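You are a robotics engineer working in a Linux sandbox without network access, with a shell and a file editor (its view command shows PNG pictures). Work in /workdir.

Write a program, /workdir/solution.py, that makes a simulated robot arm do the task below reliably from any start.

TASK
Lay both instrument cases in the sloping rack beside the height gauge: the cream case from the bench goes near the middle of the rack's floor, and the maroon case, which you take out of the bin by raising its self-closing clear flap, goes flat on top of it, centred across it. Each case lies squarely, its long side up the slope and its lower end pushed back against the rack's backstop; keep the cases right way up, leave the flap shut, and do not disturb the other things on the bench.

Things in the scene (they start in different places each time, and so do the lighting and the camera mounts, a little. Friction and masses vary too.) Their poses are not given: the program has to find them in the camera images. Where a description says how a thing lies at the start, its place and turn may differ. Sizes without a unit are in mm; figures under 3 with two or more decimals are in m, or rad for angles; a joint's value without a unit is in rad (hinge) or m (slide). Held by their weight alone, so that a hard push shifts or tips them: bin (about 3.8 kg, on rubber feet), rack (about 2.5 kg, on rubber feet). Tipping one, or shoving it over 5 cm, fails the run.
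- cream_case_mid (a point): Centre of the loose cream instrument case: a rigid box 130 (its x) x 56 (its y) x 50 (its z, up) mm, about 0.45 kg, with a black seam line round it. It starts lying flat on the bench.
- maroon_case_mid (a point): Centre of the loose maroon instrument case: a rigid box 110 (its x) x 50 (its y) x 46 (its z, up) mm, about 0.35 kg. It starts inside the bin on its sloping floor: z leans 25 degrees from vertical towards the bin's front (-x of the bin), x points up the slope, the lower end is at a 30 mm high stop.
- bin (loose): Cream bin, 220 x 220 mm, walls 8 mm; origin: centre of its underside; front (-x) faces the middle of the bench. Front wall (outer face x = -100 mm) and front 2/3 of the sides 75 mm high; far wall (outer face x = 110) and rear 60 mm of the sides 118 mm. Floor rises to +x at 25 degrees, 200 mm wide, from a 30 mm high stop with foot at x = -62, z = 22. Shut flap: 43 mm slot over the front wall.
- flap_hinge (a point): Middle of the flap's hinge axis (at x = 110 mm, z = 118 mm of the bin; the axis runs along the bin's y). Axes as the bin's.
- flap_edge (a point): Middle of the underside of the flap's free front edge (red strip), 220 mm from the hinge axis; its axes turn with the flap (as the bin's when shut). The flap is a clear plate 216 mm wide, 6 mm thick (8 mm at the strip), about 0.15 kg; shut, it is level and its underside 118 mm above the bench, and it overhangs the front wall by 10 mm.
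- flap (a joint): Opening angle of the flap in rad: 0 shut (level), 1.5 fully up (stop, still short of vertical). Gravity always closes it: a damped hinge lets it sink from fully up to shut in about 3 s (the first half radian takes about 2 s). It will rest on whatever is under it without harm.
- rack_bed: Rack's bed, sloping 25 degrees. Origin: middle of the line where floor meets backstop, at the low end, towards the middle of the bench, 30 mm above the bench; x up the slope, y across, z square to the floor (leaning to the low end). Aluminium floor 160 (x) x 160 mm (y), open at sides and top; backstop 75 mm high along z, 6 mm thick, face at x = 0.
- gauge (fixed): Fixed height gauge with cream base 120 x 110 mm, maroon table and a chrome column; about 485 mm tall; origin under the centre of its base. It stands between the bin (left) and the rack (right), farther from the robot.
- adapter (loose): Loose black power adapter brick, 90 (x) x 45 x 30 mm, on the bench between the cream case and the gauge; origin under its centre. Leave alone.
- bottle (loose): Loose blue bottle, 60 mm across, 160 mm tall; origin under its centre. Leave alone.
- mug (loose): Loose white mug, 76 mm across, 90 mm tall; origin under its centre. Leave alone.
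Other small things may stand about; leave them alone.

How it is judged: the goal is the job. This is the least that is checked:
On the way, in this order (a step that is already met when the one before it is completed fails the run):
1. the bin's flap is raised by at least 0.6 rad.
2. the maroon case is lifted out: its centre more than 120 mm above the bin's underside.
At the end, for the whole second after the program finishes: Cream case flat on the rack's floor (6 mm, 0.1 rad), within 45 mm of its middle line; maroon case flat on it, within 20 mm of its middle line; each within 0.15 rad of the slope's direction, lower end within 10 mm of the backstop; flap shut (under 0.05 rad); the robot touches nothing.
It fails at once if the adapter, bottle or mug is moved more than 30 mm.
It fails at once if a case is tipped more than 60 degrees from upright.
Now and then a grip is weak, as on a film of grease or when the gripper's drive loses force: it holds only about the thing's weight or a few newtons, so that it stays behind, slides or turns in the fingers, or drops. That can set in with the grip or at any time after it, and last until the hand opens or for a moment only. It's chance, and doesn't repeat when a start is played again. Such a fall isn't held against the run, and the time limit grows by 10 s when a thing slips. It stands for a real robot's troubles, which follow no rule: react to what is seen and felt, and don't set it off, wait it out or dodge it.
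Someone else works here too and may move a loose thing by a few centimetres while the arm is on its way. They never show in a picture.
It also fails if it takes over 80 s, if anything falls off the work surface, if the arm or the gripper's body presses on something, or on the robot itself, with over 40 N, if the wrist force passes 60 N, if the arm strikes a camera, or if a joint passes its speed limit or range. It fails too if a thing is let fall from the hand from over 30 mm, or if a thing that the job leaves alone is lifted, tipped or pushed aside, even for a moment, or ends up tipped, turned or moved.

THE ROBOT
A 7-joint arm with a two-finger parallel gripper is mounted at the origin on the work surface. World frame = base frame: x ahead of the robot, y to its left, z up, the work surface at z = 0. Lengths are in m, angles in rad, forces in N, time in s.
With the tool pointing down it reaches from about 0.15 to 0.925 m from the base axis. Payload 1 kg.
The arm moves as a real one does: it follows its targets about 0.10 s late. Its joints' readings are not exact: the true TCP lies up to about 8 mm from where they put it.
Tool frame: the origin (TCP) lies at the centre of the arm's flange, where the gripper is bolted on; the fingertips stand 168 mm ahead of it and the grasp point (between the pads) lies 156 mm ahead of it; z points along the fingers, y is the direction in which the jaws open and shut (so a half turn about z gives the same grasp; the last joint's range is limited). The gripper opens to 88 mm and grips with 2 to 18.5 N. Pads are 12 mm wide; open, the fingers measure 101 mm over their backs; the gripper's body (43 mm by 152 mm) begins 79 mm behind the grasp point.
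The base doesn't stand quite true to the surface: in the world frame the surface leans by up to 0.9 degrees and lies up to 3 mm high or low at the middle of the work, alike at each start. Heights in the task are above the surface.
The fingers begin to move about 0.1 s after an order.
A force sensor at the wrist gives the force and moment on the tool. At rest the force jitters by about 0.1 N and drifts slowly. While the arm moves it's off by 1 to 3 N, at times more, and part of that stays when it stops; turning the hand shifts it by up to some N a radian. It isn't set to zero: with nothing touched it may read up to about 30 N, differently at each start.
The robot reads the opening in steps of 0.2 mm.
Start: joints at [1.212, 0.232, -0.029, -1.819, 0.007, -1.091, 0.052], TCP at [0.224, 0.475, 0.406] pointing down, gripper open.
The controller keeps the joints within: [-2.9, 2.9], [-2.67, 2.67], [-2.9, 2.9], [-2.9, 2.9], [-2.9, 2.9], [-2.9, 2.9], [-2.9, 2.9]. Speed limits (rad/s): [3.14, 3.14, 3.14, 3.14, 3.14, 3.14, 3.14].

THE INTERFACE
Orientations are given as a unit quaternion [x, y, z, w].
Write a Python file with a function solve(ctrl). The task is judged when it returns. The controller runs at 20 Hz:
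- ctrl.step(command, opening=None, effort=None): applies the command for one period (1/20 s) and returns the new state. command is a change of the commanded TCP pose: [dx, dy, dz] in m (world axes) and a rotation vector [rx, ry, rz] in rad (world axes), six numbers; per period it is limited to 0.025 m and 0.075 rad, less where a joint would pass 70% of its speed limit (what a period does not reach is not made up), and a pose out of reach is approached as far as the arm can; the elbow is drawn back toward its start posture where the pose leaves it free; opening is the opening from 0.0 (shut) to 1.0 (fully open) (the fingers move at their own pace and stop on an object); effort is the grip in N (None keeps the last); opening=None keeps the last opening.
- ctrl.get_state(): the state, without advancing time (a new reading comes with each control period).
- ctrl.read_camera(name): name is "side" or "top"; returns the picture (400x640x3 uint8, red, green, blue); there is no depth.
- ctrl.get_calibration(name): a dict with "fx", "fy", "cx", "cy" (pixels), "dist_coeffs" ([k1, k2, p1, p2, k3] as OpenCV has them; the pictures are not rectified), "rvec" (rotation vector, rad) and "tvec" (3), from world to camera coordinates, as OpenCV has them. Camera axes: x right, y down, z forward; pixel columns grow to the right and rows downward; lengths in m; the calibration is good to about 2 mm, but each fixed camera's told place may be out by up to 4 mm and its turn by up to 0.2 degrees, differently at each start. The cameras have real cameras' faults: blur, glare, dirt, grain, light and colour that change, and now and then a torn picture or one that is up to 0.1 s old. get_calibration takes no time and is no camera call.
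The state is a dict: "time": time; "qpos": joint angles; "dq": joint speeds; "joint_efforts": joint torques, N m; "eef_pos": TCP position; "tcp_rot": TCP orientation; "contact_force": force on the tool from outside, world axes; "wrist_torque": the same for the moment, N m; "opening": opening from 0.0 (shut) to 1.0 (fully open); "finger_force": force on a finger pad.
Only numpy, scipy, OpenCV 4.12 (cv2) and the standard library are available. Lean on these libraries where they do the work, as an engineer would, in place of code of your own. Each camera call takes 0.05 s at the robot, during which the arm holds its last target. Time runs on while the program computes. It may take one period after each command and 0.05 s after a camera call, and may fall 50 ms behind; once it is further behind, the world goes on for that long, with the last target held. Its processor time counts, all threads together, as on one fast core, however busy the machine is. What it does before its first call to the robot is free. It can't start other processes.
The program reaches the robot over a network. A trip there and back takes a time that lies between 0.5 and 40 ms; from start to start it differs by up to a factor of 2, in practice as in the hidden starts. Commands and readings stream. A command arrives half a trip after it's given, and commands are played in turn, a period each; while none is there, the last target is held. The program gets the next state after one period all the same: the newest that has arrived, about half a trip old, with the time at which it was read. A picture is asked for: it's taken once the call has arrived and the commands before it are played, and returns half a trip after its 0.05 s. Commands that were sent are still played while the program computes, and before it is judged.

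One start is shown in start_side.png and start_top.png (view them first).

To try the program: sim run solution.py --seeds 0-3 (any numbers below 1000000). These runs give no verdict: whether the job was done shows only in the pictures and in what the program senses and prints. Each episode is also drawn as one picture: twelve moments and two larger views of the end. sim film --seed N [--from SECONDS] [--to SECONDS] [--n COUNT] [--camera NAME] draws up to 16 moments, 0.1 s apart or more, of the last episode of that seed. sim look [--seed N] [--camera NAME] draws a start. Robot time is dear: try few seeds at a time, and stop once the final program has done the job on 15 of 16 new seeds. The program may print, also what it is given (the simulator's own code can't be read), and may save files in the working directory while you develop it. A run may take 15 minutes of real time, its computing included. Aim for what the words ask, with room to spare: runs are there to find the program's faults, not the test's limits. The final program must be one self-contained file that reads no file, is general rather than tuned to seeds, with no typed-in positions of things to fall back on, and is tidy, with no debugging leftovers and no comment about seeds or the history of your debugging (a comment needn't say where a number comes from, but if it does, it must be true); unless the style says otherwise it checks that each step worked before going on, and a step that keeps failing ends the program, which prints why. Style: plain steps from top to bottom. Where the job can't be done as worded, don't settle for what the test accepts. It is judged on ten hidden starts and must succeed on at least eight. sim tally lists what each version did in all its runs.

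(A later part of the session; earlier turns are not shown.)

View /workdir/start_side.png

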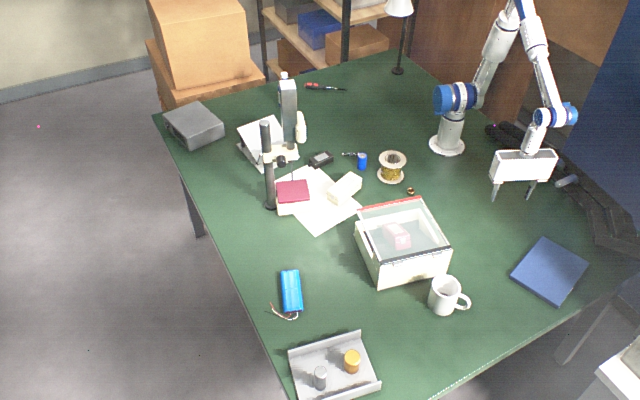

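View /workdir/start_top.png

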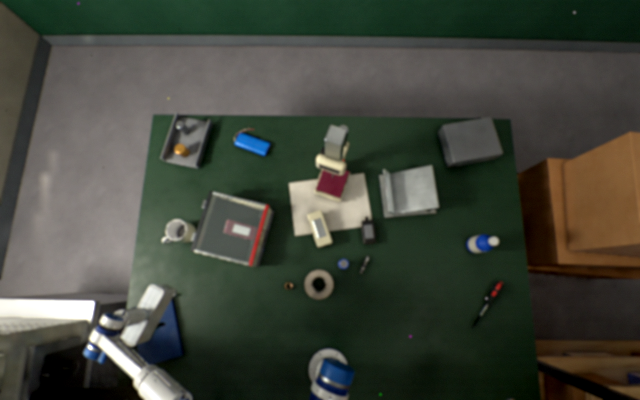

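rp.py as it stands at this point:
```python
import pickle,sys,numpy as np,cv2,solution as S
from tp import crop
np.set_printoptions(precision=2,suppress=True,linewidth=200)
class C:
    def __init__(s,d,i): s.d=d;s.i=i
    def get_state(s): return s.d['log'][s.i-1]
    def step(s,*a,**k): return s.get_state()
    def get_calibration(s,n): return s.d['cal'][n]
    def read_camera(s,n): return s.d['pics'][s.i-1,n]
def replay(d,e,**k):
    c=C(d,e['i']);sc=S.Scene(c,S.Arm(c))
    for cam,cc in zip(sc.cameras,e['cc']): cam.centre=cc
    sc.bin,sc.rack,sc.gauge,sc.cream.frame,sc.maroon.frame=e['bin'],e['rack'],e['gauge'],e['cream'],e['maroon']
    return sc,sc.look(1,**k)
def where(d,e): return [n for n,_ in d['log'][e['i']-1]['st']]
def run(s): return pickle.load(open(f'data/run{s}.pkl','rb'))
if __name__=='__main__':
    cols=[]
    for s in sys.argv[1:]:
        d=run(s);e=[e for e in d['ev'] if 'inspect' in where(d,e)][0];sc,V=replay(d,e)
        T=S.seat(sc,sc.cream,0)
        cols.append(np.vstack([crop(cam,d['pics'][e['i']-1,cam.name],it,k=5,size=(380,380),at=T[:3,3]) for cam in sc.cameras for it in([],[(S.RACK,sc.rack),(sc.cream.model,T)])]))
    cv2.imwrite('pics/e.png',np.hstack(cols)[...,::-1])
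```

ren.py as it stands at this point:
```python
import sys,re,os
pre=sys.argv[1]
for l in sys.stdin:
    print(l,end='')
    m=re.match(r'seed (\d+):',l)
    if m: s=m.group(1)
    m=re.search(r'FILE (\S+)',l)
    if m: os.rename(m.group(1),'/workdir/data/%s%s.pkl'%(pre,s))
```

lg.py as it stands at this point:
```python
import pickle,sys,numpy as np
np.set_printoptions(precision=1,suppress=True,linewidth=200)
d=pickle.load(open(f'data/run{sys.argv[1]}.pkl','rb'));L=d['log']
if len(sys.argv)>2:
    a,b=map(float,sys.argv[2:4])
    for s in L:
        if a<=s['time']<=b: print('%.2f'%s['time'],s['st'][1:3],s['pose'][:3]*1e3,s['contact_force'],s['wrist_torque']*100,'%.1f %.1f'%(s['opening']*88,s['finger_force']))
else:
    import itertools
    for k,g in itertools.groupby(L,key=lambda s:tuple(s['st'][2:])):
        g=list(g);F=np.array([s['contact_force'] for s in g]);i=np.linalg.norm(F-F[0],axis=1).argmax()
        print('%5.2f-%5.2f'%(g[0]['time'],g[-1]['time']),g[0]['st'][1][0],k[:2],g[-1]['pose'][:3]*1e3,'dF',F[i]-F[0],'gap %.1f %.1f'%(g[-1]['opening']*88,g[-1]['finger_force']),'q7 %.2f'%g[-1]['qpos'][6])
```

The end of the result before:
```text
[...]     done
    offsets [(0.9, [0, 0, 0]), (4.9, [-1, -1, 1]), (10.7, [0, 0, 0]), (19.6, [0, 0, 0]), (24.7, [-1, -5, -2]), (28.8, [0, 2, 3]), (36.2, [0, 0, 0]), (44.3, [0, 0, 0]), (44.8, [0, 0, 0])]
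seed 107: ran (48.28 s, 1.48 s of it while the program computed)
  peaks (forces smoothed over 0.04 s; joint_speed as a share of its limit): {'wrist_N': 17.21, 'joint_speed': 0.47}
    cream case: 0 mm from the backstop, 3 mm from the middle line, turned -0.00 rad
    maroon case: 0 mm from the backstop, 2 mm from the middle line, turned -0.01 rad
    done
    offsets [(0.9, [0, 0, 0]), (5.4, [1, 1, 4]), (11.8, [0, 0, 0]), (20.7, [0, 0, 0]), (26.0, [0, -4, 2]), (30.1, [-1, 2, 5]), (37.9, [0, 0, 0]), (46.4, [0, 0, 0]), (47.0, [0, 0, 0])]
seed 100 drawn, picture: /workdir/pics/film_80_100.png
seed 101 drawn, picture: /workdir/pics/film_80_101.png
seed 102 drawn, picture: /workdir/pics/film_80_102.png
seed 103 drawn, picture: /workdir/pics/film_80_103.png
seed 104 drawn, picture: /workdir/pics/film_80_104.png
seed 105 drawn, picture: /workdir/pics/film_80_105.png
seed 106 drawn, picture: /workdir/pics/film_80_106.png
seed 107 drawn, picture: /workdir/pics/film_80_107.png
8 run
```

```bash
cd /workdir; cat > ends.py <<'E'
import sys,glob,cv2,numpy as np,re
T=[]
for s in sys.argv[1:]:
    f=max(glob.glob(f'pics/film_*_{s}.png'),key=lambda x:int(x.split('_')[1]));im=cv2.imread(f)
    a=cv2.resize(im[810:1000,140:490],None,fx=1.7,fy=1.7,interpolation=cv2.INTER_CUBIC);b=cv2.resize(im[790:980,810:1010],None,fx=1.7,fy=1.7,interpolation=cv2.INTER_CUBIC)
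    t=np.hstack([a,b]);cv2.putText(t,s,(4,20),0,.7,(0,255,255),2);T.append(t)
if len(T)%2:T.append(T[0]*0)
cv2.imwrite('pics/ends.png',np.vstack([np.hstack(T[i:i+2]) for i in range(0,len(T),2)]))
E
python3 ends.py 100 101 102 103 104 105 106 107 9 11; python3 rp.py 100 101 102 105 104
```

View /workdir/pics/ends.png

View /workdir/pics/e.png

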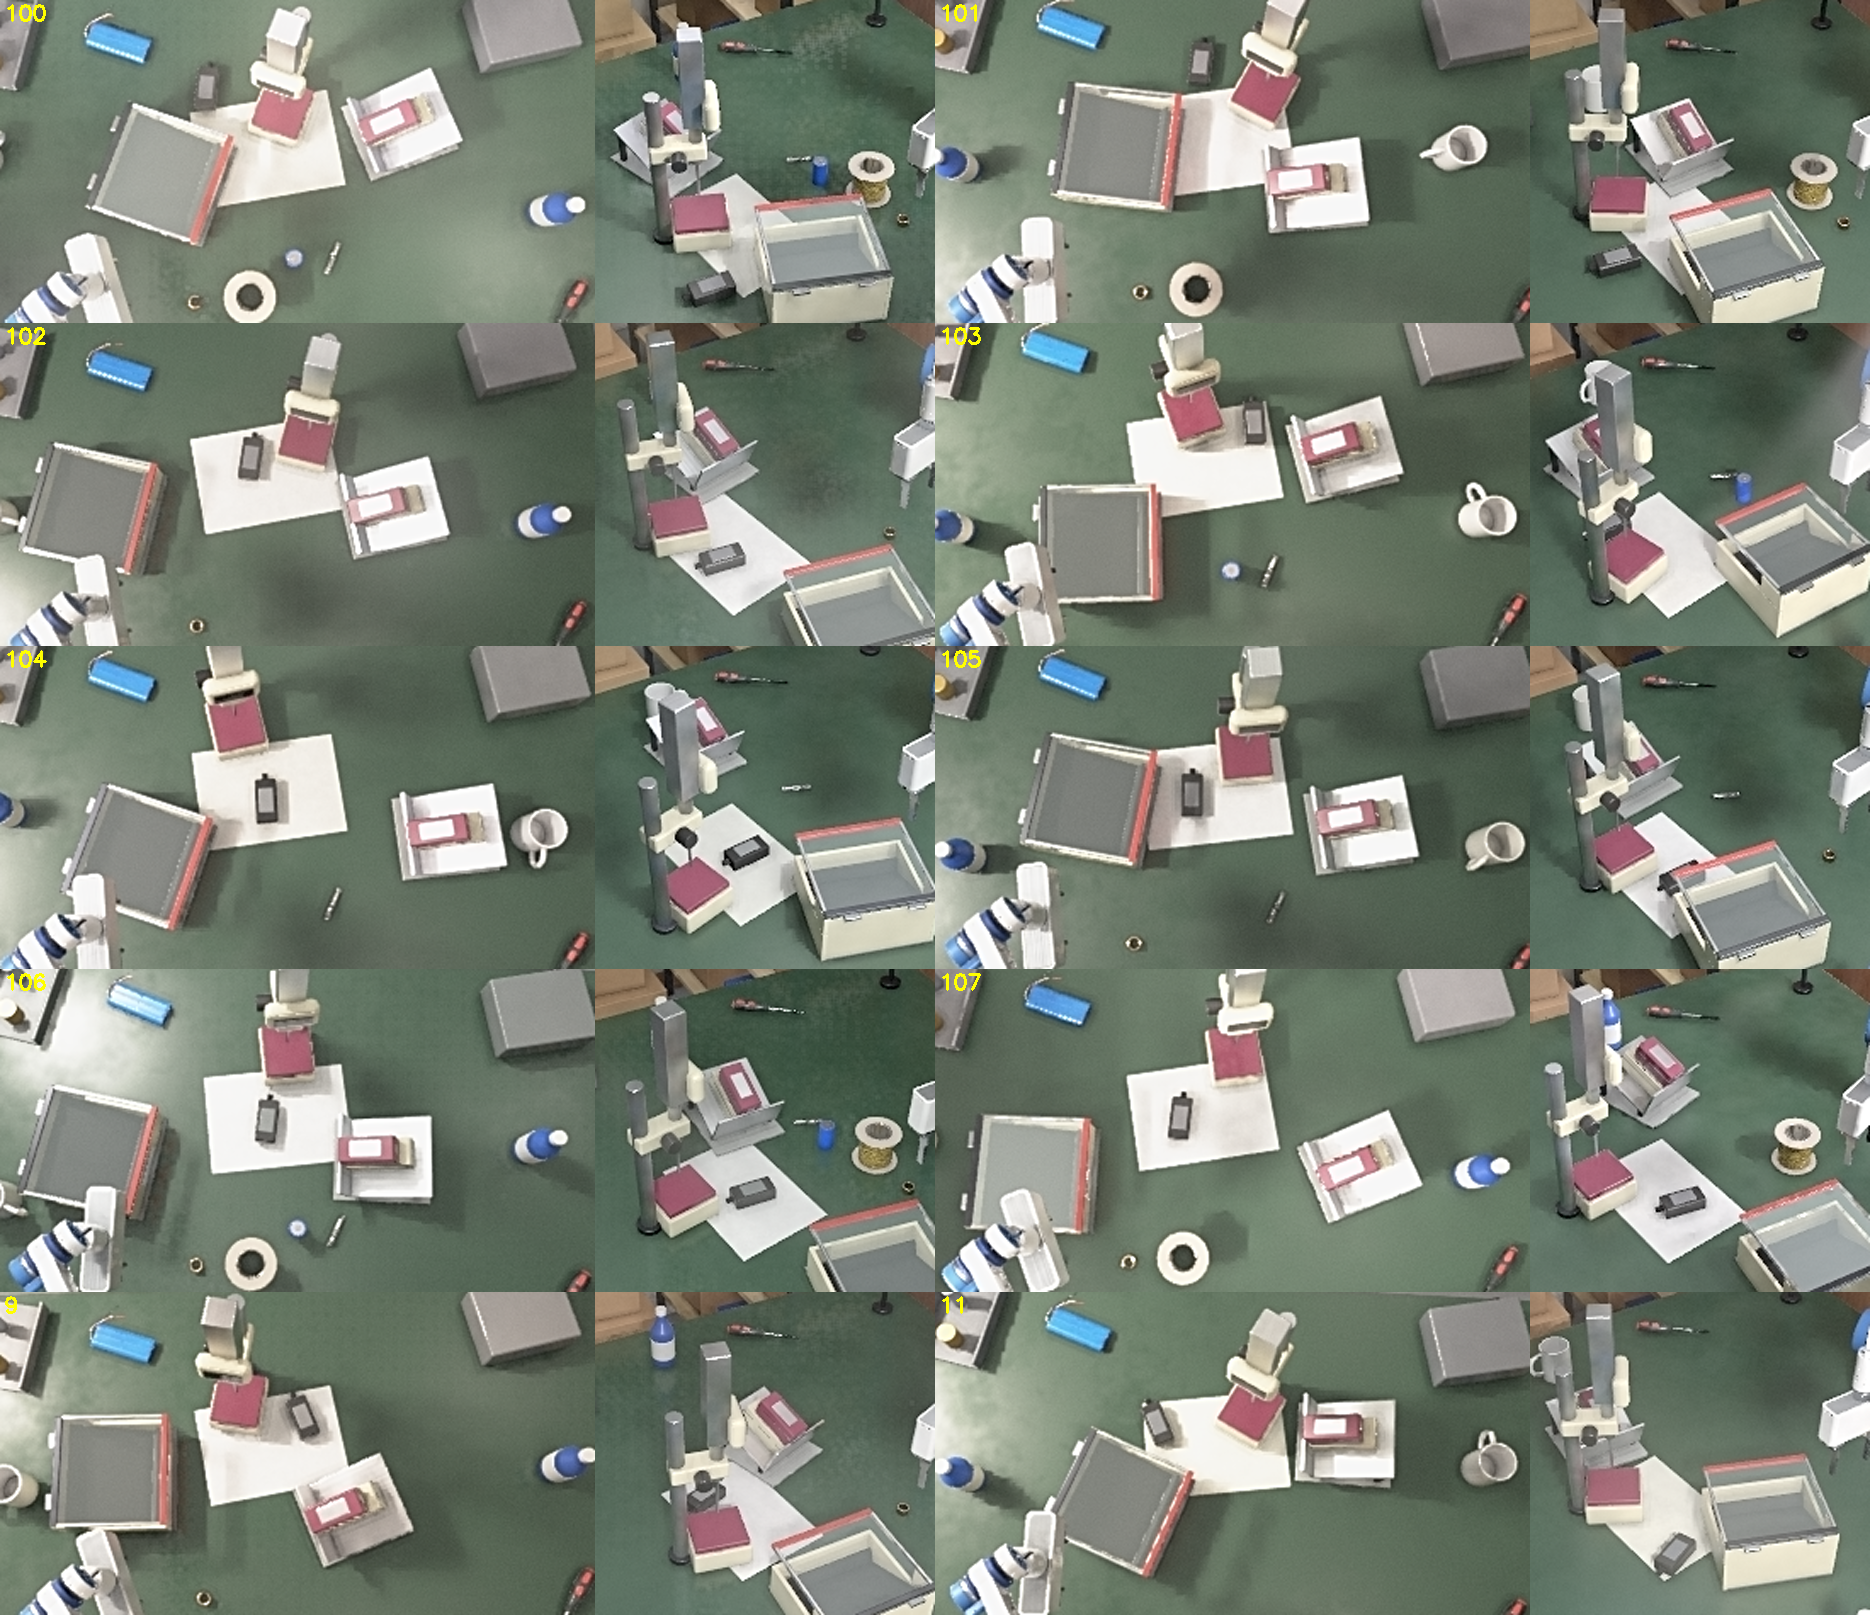

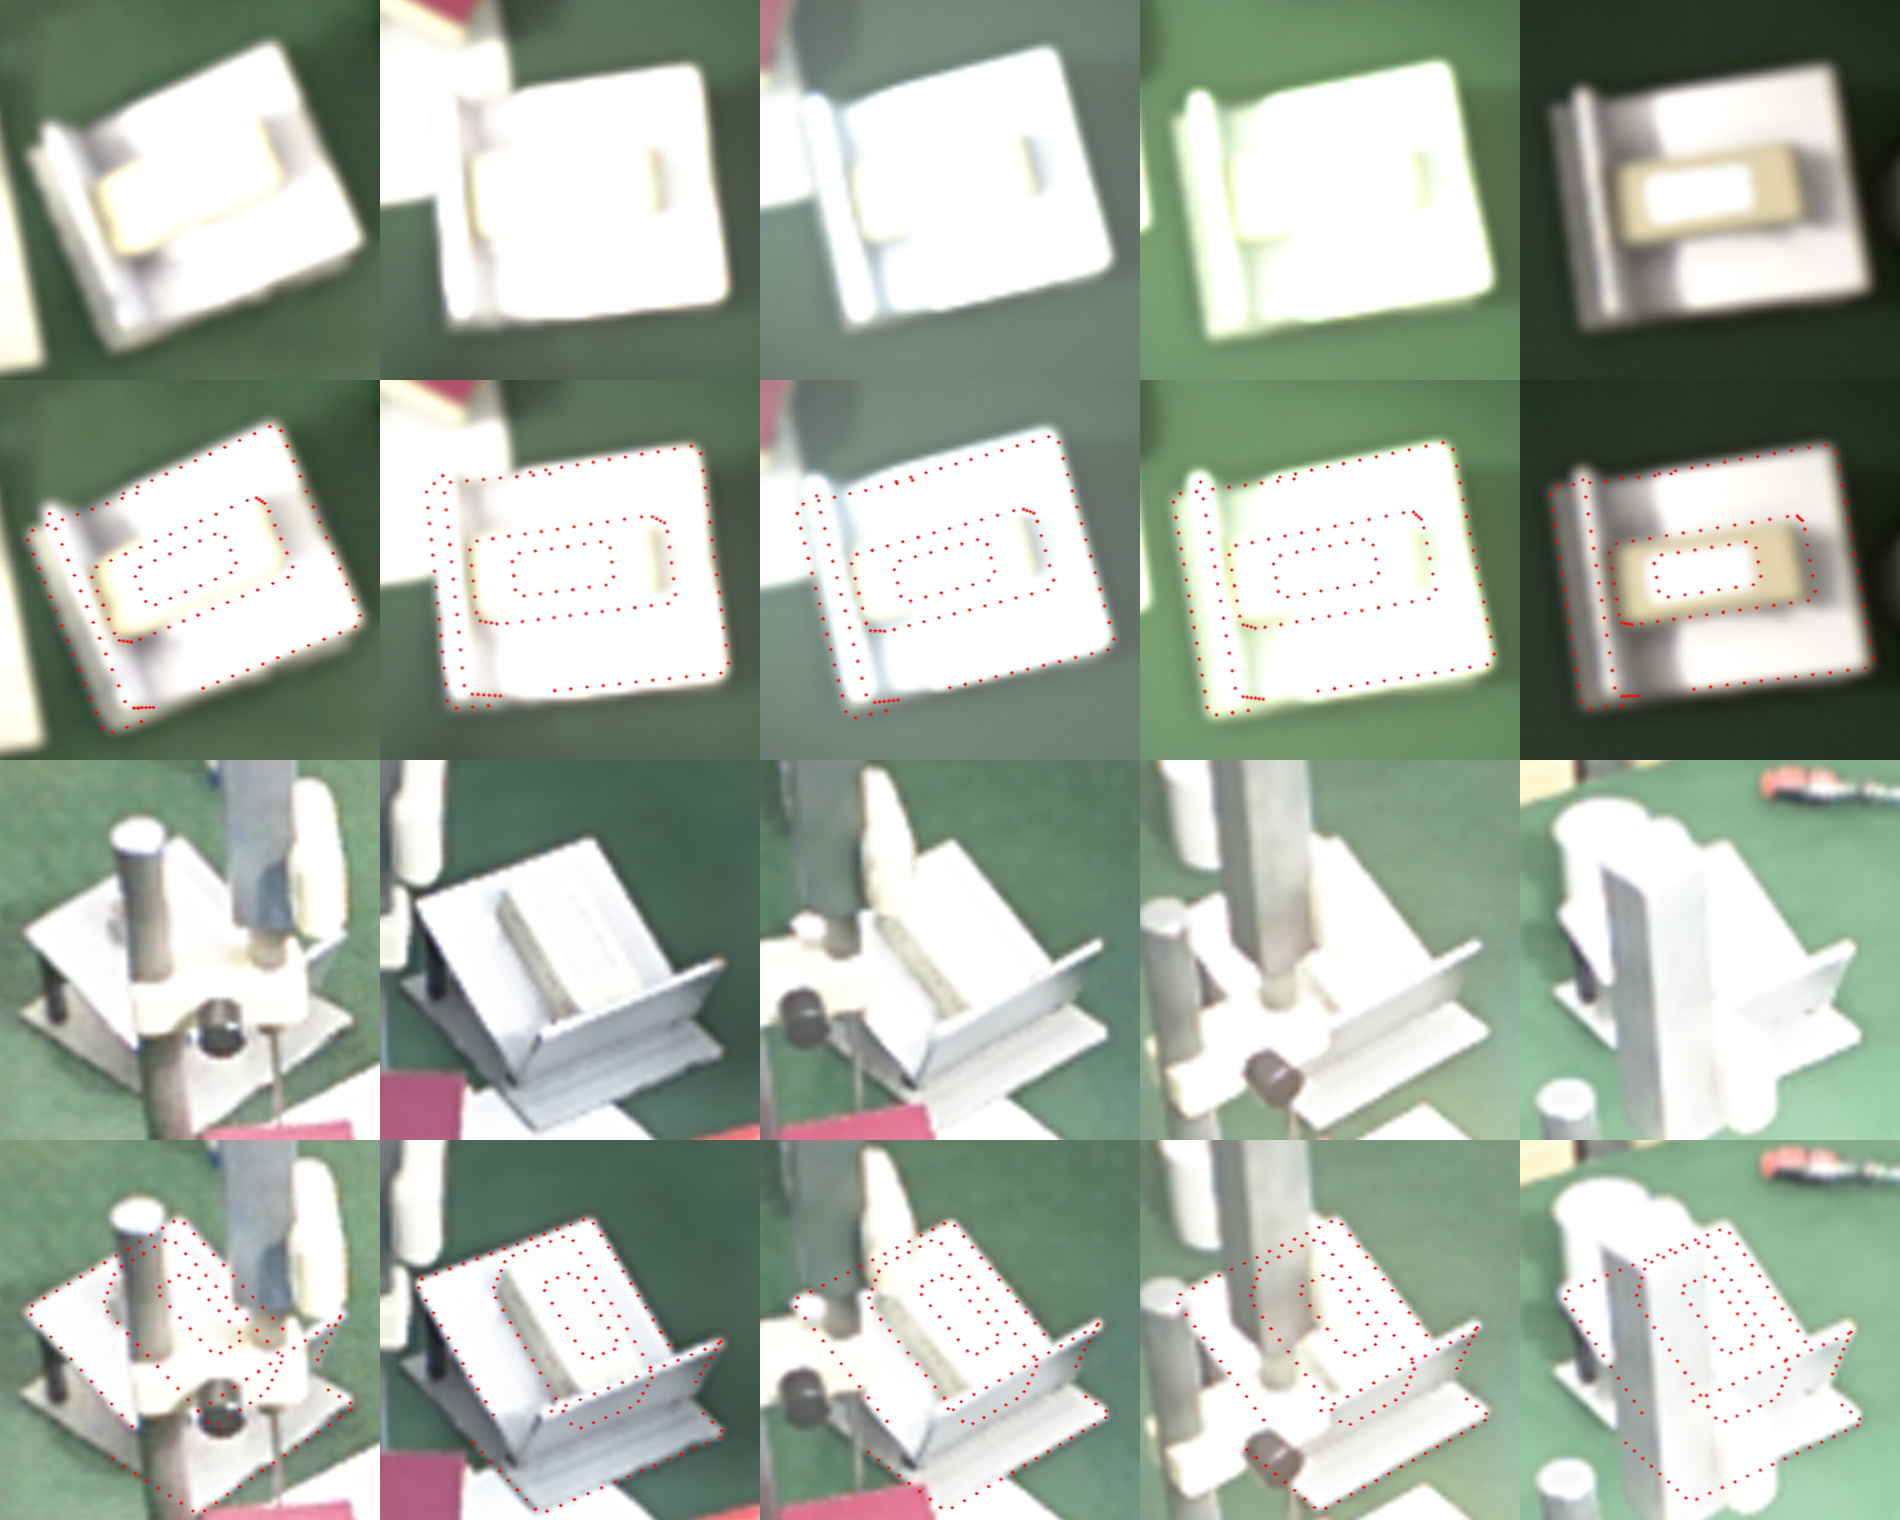

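```bash
cd /workdir; cat > inj.sh <<'E'
# usage: inj.sh seed case function(s) delay_steps duration_steps
cat > x_$1.py <<X
ST=dict(n=0,done=False)
def HOOK(rec,k):
    names=[n for n,_ in rec.st];arm=SC[0].arm
    if ST['done']: return k
    if ST['n'] and k['opening']>0: ST['done']=True;return k
    if arm.held_width and abs(arm.held_width-$2e-3)<.003 and (ST['n'] or all(x in names for x in '$3'.split(','))): ST['n']+=1
    if $4<ST['n']<=$4+$5:
        if ST['n']==$4+1: print('INJECT',round(rec.last['time'],1))
        k=dict(k,effort=2.0)
    return k
X
python3 mkdbg.py x_$1.py; cp dbg.py dbg_$1.py
E
bash inj.sh 110 56 lay_in_rack,travel 16 999; bash inj.sh 111 56 lay_in_rack,look 2 999; bash inj.sh 112 50 lay_in_rack,travel 14 999; bash inj.sh 113 50 lay_in_rack,touch 5 999
for s in 110 111 112 113; do sim run dbg_$s.py --seeds $s | python3 ren.py run | grep -v "FILE\|printed:\|offsets"; done
```

```text
seed 110: ran (42.77 s, 4.07 s of it while the program computed)
  peaks (forces smoothed over 0.04 s; joint_speed as a share of its limit): {'wrist_N': 5.49, 'joint_speed': 0.51}
    INJECT 9.3
    at 10 s the case slipped out of the fingers
    at 18 s the jaws closed to 50 mm, not on the cream case
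    at 28 s the jaws closed to 50 mm, not on the cream case
    at 37 s the jaws closed to 50 mm, not on the cream case
    stopped: could not lay the cream case in 4 tries
seed 110 drawn, picture: /workdir/pics/film_81_110.png
1 run
seed 111: ran (61.69 s, 1.31 s of it while the program computed)
  peaks (forces smoothed over 0.04 s; joint_speed as a share of its limit): {'wrist_N': 18.41, 'joint_speed': 0.46}
    INJECT 15.4
    the cream case slid in the fingers
    the cream case slid in the fingers
    cream case: 0 mm from the backstop, 7 mm from the middle line, turned -0.00 rad
    maroon case: 0 mm from the backstop, 5 mm from the middle line, turned -0.02 rad
    done
seed 111 drawn, picture: /workdir/pics/film_82_111.png
1 run
seed 112: ran (46.44 s, 1.34 s of it while the program computed)
  peaks (forces smoothed over 0.04 s; joint_speed as a share of its limit): {'wrist_N': 13.44, 'joint_speed': 0.58}
    cream case: 0 mm from the backstop, 4 mm from the middle line, turned -0.01 rad
    INJECT 32.8
    maroon case: 1 mm from the backstop, 3 mm from the middle line, turned -0.04 rad
    done
seed 112 drawn, picture: /workdir/pics/film_83_112.png
1 run
seed 113: ran (46.08 s, 1.32 s of it while the program computed)
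  peaks (forces smoothed over 0.04 s; joint_speed as a share of its limit): {'wrist_N': 18.38, 'joint_speed': 0.55}
    cream case: felt home, but too pale to see
    INJECT 36.6
    maroon case: 1 mm from the backstop, 7 mm from the middle line, turned -0.00 rad
    done
seed 113 drawn, picture: /workdir/pics/film_84_113.png
1 run
```

```bash
cd /workdir; python3 lg.py 110 9.1 10.2 | cut -c1-6,38-; python3 lg.py 111 | cut -c1-150 | sed -n 18,50p; python3 lg.py 112 33 40 | cut -c1-6,38- | awk 'NR%6==0'; sim film --seed 110 --from 9 --to 12 --n 12 --camera top; sim film --seed 110 --from 9.2 --to 10.7 --n 12
```

View /workdir/pics/film_81_110.png

```text
9.12 [ [524.8  38.1 189.3] [-4.  -1.5 -4.1] [ -0.2 -11.1  -0.2] 55.9 18.4
9.17 [ [524.8  37.8 190. ] [-4.2 -1.2 -4.1] [  2.2 -10.8  -0.1] 55.9 18.4
9.22 [ [524.8  35.5 190. ] [-3.7 -0.1 -4.8] [ 10.  -11.4  -1.1] 55.9 18.4
9.27 [ [524.8  30.9 190. ] [-4.5 -0.9 -4.9] [ 8.9 -8.8 -1. ] 55.9 18.4
9.32 [ [524.8  24.2 190. ] [-4.4 -1.4 -4.6] [11.9 -9.1 -0.4] 55.9 2.0
9.37 [ [524.9  15.5 190. ] [-4.6 -0.8 -4.1] [12.7 -8.9  1.3] 55.9 2.0
9.42 [ [524.9   5.1 190. ] [-3.9  0.3 -4.4] [ 13.9 -12.2  -0.8] 55.9 2.0
9.47 [ [525.  -7. 190.] [-3.3  0.1 -5.2] [ 17.3 -12.8  -0.2] 55.9 2.0
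9.52 [ [525.1 -20.4 190. ] [-3.8  1.  -5.7] [ 17.3 -12.    1.8] 55.9 2.0
9.57 [ [525.2 -35.2 190. ] [-3.6  0.4 -5.3] [ 16.5 -12.3   1.3] 55.9 2.0
9.62 [ [525.3 -51.  190. ] [-4.1  0.5 -4.7] [ 14.4 -12.7   1.1] 55.9 2.0
9.67 [ [525.5 -67.7 190. ] [-5.2 -0.4 -3.7] [ 14.  -10.8   2.4] 55.7 2.0
9.72 [ [525.6 -85.1 190. ] [-5.3 -0.9 -1.2] [ 4.8 -9.9  3.6] 43.1 0.0
9.77 [ 525.8 -103.1  190. ] [-3.7 -2.1 -1.1] [ -2.3 -13.8   4. ] 24.5 0.0
9.82 [ 525.8 -103.1  190. ] [-4.1 -1.2 -1.1] [ -1.8 -10.6   2.7] 9.1 0.0
9.87 [ 525.8 -103.1  190. ] [-3.7 -1.9 -0.9] [ 1.8 -9.8  3.4] 13.0 0.0
9.92 [ 525.8 -103.1  190. ] [-3.9 -0.9 -0.7] [  4.2 -10.3   4.7] 20.6 0.0
9.97 [ 525.8 -103.1  190. ] [-4.1 -1.  -1.2] [ 5.2 -9.2  4.1] 29.3 0.0
10.02 [ 525.8 -103.1  190. ] [-4.  -0.9 -1.2] [ 4.6 -9.8  5.1] 38.4 0.0
10.07 )] [ 525.8 -103.1  190. ] [-4.1 -0.6 -0.8] [  5.3 -10.4   5. ] 47.7 0.0
10.12 )] [ 525.8 -103.1  190.3] [-3.9 -0.8 -1.2] [ 5.3 -9.4  4.6] 57.0 0.0
10.17 )] [ 525.8 -102.9  191.4] [-3.8 -1.3 -1.1] [  5.7 -10.7   4. ] 66.3 0.0
11.78-12.47 move (('pick_up', 807), ('shelve', 952)) [463.5 -27.9  70.8] dF [ 0.1  0.1 -2.9] gap 55.9 18.5 q7 -0.39
12.53-12.68 load (('pick_up', 808), ('shelve', 952)) [463.5 -27.9  71. ] dF [-0.3  0.3 -0.5] gap 55.9 18.5 q7 -0.39
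12.72-15.28 move (('travel', 745), ('lay_in_rack', 880)) [ 528.6 -232.4  190. ] dF [ 0.9 -0.6  1.9] gap 55.9 18.5 q7 -1.73
15.32-15.47 wait (('look', 540), ('look', 1016)) [ 528.8 -232.4  190. ] dF [-0.6  0.3  1.1] gap 56.1 2.0 q7 -1.73
15.84-15.84 wait (('look', 543), ('look', 1016)) [ 528.8 -232.4  190. ] dF [0. 0. 0.] gap 55.9 2.0 q7 -1.74
15.89-16.64 move (('lay_in_rack', 885), ('shelve', 953)) [ 528.8 -232.4  134.4] dF [-0.4 -3.2  5.5] gap 56.1 2.0 q7 -1.67
16.69-16.84 wait (('lay_in_rack', 889), ('shelve', 953)) [ 528.8 -232.4  133.9] dF [-0.4 -0.2 -0.6] gap 56.1 2.0 q7 -1.67
16.89-18.99 touch (('lay_in_rack', 890), ('shelve', 953)) [ 536.9 -252.9   86.8] dF [-3.9  8.  10.7] gap 56.1 6.4 q7 -1.70
19.04-19.04 stop (('touch', 500), ('lay_in_rack', 890)) [ 536.9 -252.9   86.8] dF [0. 0. 0.] gap 56.1 7.1 q7 -1.70
19.09-19.39 move (('lay_in_rack', 895), ('shelve', 953)) [ 536.1 -251.3   90.2] dF [ 3.4 -5.1 -7.6] gap 56.1 2.0 q7 -1.71
19.44-19.54 wait (('lay_in_rack', 896), ('shelve', 953)) [ 536.1 -251.3   90.3] dF [ 0.   0.3 -0.3] gap 56.1 2.0 q7 -1.72
19.59-21.54 touch (('lay_in_rack', 897), ('shelve', 953)) [ 520.9 -212.5   70.8] dF [ 1.9 -0.4  4. ] gap 56.1 2.0 q7 -1.67
21.59-21.79 touch (('lay_in_rack', 898), ('shelve', 953)) [ 521.5 -214.    67.2] dF [-2.2  4.7  5.1] gap 56.1 4.4 q7 -1.68
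21.84-21.84 stop (('touch', 500), ('lay_in_rack', 898)) [ 521.6 -214.4   66.3] dF [0. 0. 0.] gap 56.1 8.9 q7 -1.68
21.89-22.24 wait (('jaws', 457), ('lay_in_rack', 899)) [ 520.6 -212.3   67. ] dF [ 3.2  3.5 -1.3] gap 79.7 2.5 q7 -1.69
22.29-22.94 move (('lay_in_rack', 904), ('shelve', 953)) [ 530.4 -236.4   96.1] dF [-2.5 -4.1 -5.2] gap 80.0 0.0 q7 -1.78
22.99-23.39 wait (('jaws', 457), ('close_on', 773)) [ 530.4 -236.5   96.2] dF [ 0.3 -2.  -2.4] gap 55.9 18.4 q7 -1.78
23.44-23.59 wait (('lay_in_rack', 889), ('shelve', 953)) [ 530.4 -236.5   96.2] dF [-0.3  0.3  0.5] gap 55.7 18.5 q7 -1.79
23.64-24.29 touch (('lay_in_rack', 890), ('shelve', 953)) [ 532.9 -242.8   81.6] dF [-0.9  4.   5.9] gap 55.7 21.6 q7 -1.79
24.34-24.34 stop (('touch', 500), ('lay_in_rack', 890)) [ 533.1 -243.3   80.5] dF [0. 0. 0.] gap 55.7 26.5 q7 -1.79
24.39-24.69 move (('lay_in_rack', 895), ('shelve', 953)) [ 532.7 -240.7   84.9] dF [  3.3  -5.7 -11.9] gap 55.7 18.5 q7 -1.80
24.74-24.84 wait (('lay_in_rack', 896), ('shelve', 953)) [ 532.7 -240.7   85. ] dF [ 0.3 -0.2 -0.2] gap 55.7 18.5 q7 -1.80
24.89-26.84 touch (('lay_in_rack', 897), ('shelve', 953)) [ 517.5 -201.9   65.6] dF [-0.9 -1.6  3.2] gap 55.7 18.5 q7 -1.73
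26.89-27.14 touch (('lay_in_rack', 898), ('shelve', 953)) [ 518.2 -203.9   61. ] dF [-3.9  8.4 14.7] gap 55.7 26.3 q7 -1.73
27.19-27.19 stop (('touch', 500), ('lay_in_rack', 898)) [ 518.4 -204.2   60.1] dF [0. 0. 0.] gap 55.7 27.9 q7 -1.73
27.24-27.59 wait (('jaws', 457), ('lay_in_rack', 899)) [ 517.8 -201.6   61.4] dF [ 4.3 -0.1 -6.2] gap 79.7 2.5 q7 -1.74
27.64-28.44 move (('lay_in_rack', 904), ('shelve', 953)) [ 530.4 -236.3   96.1] dF [-5.  -4.5 -4.9] gap 80.0 0.0 q7 -1.83
28.49-28.89 wait (('jaws', 457), ('close_on', 773)) [ 530.4 -236.5   96.2] dF [-0.7  0.4 -0.4] gap 55.9 18.4 q7 -1.84
28.94-29.09 wait (('lay_in_rack', 889), ('shelve', 953)) [ 530.4 -236.5   96.2] dF [ 0.2 -0.3 -0.8] gap 55.9 18.4 q7 -1.83
29.14-29.24 touch (('lay_in_rack', 890), ('shelve', 953)) [ 530.8 -237.4   94. ] dF [-3.4  5.4  9.8] gap 55.9 18.5 q7 -1.83
29.29-29.29 stop (('touch', 500), ('lay_in_rack', 890)) [ 531.  -237.9   92.9] dF [0. 0. 0.] gap 55.9 18.5 q7 -1.83
29.34-29.64 move (('lay_in_rack', 895), ('shelve', 953)) [ 530.4 -235.3   98.5] dF [ 3.2 -3.6 -9.7] gap 55.9 18.4 q7 -1.83
29.69-29.79 wait (('lay_in_rack', 896), ('shelve', 953)) [ 530.3 -235.2   98.6] dF [0.1 0.2 0.1] gap 55.9 18.4 q7 -1.83
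33.29 ] [387.3  12.4 192.1] [ 7.2 -2.  -9. ] [-21.1 -11.2 -18.3] 50.1 2.0
33.59 ] [405.9 -95.7 192.4] [ 6.  -1.5 -6.4] [ -9.8 -16.6 -14.6] 50.1 2.0
33.89 ] [ 429.4 -192.   192.5] [ 7.7 -0.4 -6.6] [  4.6 -21.5 -13.2] 50.1 2.0
34.19 ] [ 457.6 -258.1  192.6] [ 6.7 -1.3 -6.6] [ 13.7 -22.2  -9.8] 50.1 2.0
34.49 ] [ 494.  -277.1  192.6] [ 5.3 -2.5 -7.1] [ 17.2 -14.2 -13.8] 50.1 2.0
34.79 [ 535.6 -277.1  192.6] [ 7.1 -1.9 -7.2] [ 22.6 -28.1  -6. ] 50.1 2.0
35.41  885)] [ 538.6 -280.   189.6] [ 6.5 -2.  -7.1] [ 20.  -22.8  -8.2] 50.1 2.0
35.71  885)] [ 535.6 -277.1  185.1] [ 6.1 -1.5 -6.7] [ 17.3 -21.9  -8.9] 50.1 2.0
36.01  889)] [ 535.6 -277.1  167.6] [ 6.9 -1.9 -7.2] [ 20.7 -22.3  -9.7] 50.1 2.0
36.31 , 890)] [ 535.7 -278.7  164.2] [ 6.7 -1.8 -6.8] [ 20.5 -23.9  -8.5] 50.1 2.0
36.61 , 890)] [ 535.8 -281.8  157.5] [ 7.  -1.6 -6.6] [ 20.7 -22.4  -9.1] 50.1 2.0
36.91 , 890)] [ 536.  -284.9  150.8] [ 6.8 -1.8 -7.8] [ 19.9 -22.3  -9.1] 50.1 2.0
37.21 , 890)] [ 536.1 -288.1  144. ] [ 6.9 -1.9 -6.8] [ 19.5 -23.4  -8.8] 50.1 2.0
37.51 , 890)] [ 536.2 -291.2  137.3] [ 6.5 -1.8 -7.3] [ 21.  -21.5  -9. ] 50.1 2.0
37.81 , 890)] [ 536.4 -294.3  130.6] [ 5.9  0.6 -1.4] [ 17.7  -5.7 -17.8] 50.1 2.0
38.11 , 890)] [ 536.5 -297.5  123.9] [ 6.4 -0.2 -1.5] [  3.9 -22.4  -9.2] 50.1 2.0
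38.41  895)] [ 537.6 -298.7  121.5] [7.1 2.  1.9] [ 10.3 -14.1 -11.5] 50.1 4.4
38.71  895)] [ 537.5 -297.4  124.2] [ 7.8 -1.1 -7. ] [ 19.2 -35.2  -4.4] 49.8 2.0
39.01 , 897)] [ 537.4 -295.1  123.2] [ 6.8 -1.8 -7.1] [ 16.5 -22.2  -8.2] 49.8 2.0
39.31 , 897)] [ 537.1 -288.4  120. ] [ 6.9 -2.1 -7. ] [ 16.  -23.1  -7.5] 49.8 2.0
39.61 , 897)] [ 536.9 -281.6  116.9] [ 6.7 -2.2 -6.9] [ 18.  -21.8  -7. ] 49.8 2.0
39.91  [ 536.6 -274.9  113.7] [ 6.8 -5.5 -4.6] [-56.9 -25.8 -10.1] 50.1 2.0
picture: /workdir/pics/part_3_110.png
picture: /workdir/pics/part_4_110.png
```

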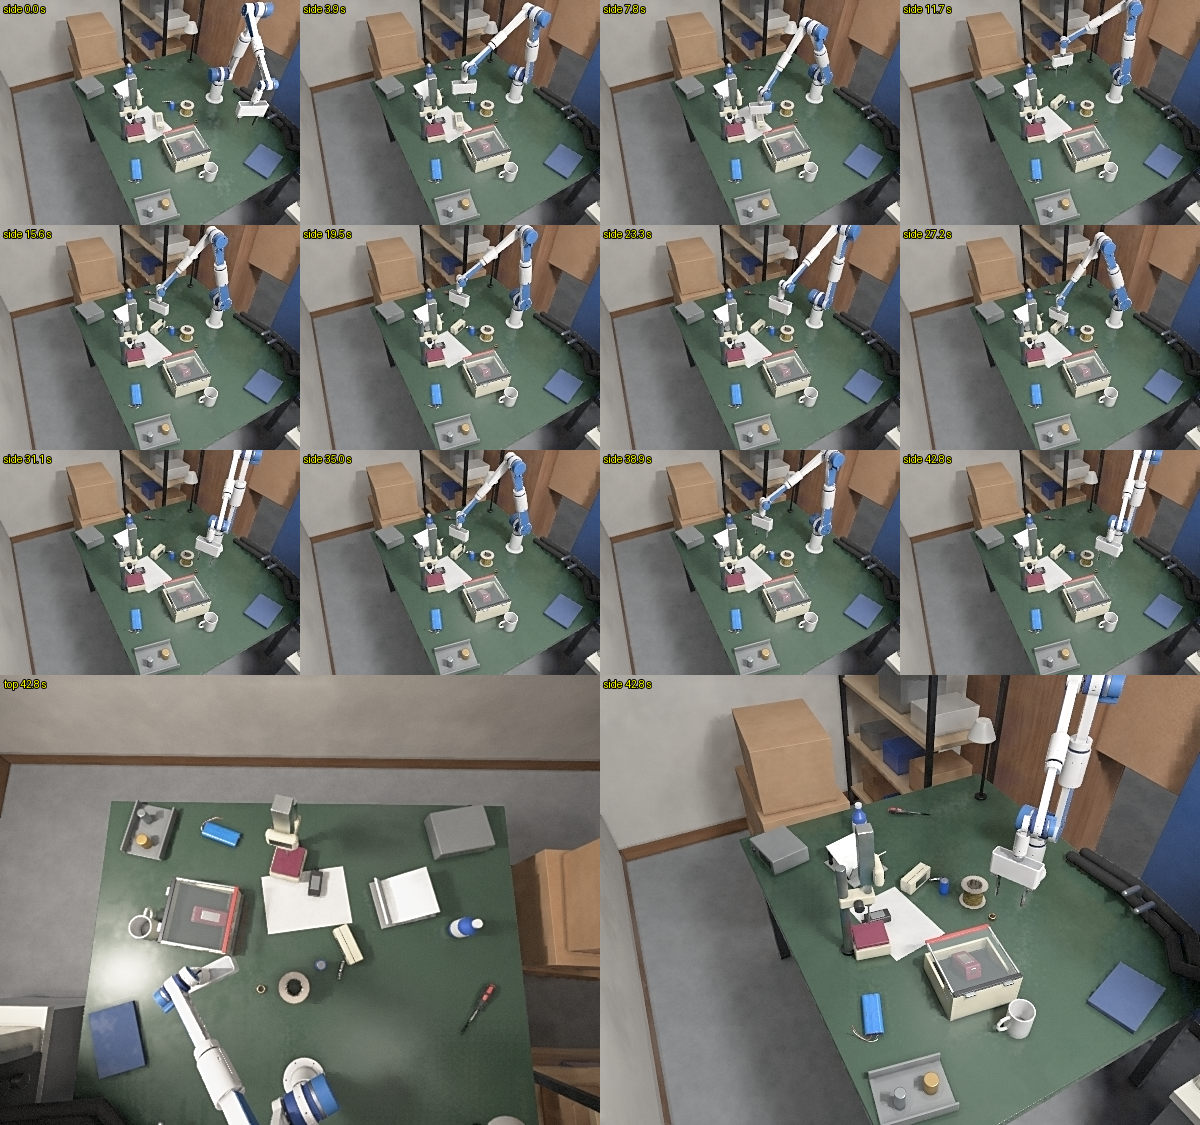

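```bash
cd /workdir; cat > sl.py <<'E'
import pickle,sys,numpy as np,itertools
for s in sys.argv[1:]:
    L=pickle.load(open(f'data/run{s}.pkl','rb'))['log'];t0=None;out=[]
    for a,b in zip(L,L[1:]):
        held=b['k_opening']==0 and b['opening']>.5
        if held and b['finger_force']>10 and t0 is None: t0=b['time']
        if not held: t0=None
        out.append((t0 is not None and b['finger_force']<17.3,b,t0))
    for k,g in itertools.groupby(out,key=lambda x:x[0]):
        g=list(g)
        if k: print(s,'t %.2f (+%.2f after grip) for %.2f s  f %.1f z %.0f'%(g[0][1]['time'],g[0][1]['time']-g[0][2],g[-1][1]['time']-g[0][1]['time'],min(x[1]['finger_force'] for x in g),g[0][1]['pose'][2]*1e3),[n for n,_ in g[0][1]['st'][1:4]])
E
python3 sl.py 9 11 13 18 22 42 100 101 102 103 104 105 106 107
```

View /workdir/pics/part_3_110.png

```text
42 t 7.69 (+0.20 after grip) for 0.65 s  f 15.9 z 31 ['move', 'pick_up', 'shelve']
100 t 32.42 (+0.20 after grip) for 0.45 s  f 12.3 z 73 ['move', 'take_from_bin', 'shelve']
105 t 36.38 (+0.20 after grip) for 0.50 s  f 2.9 z 74 ['move', 'take_from_bin', 'shelve']
```

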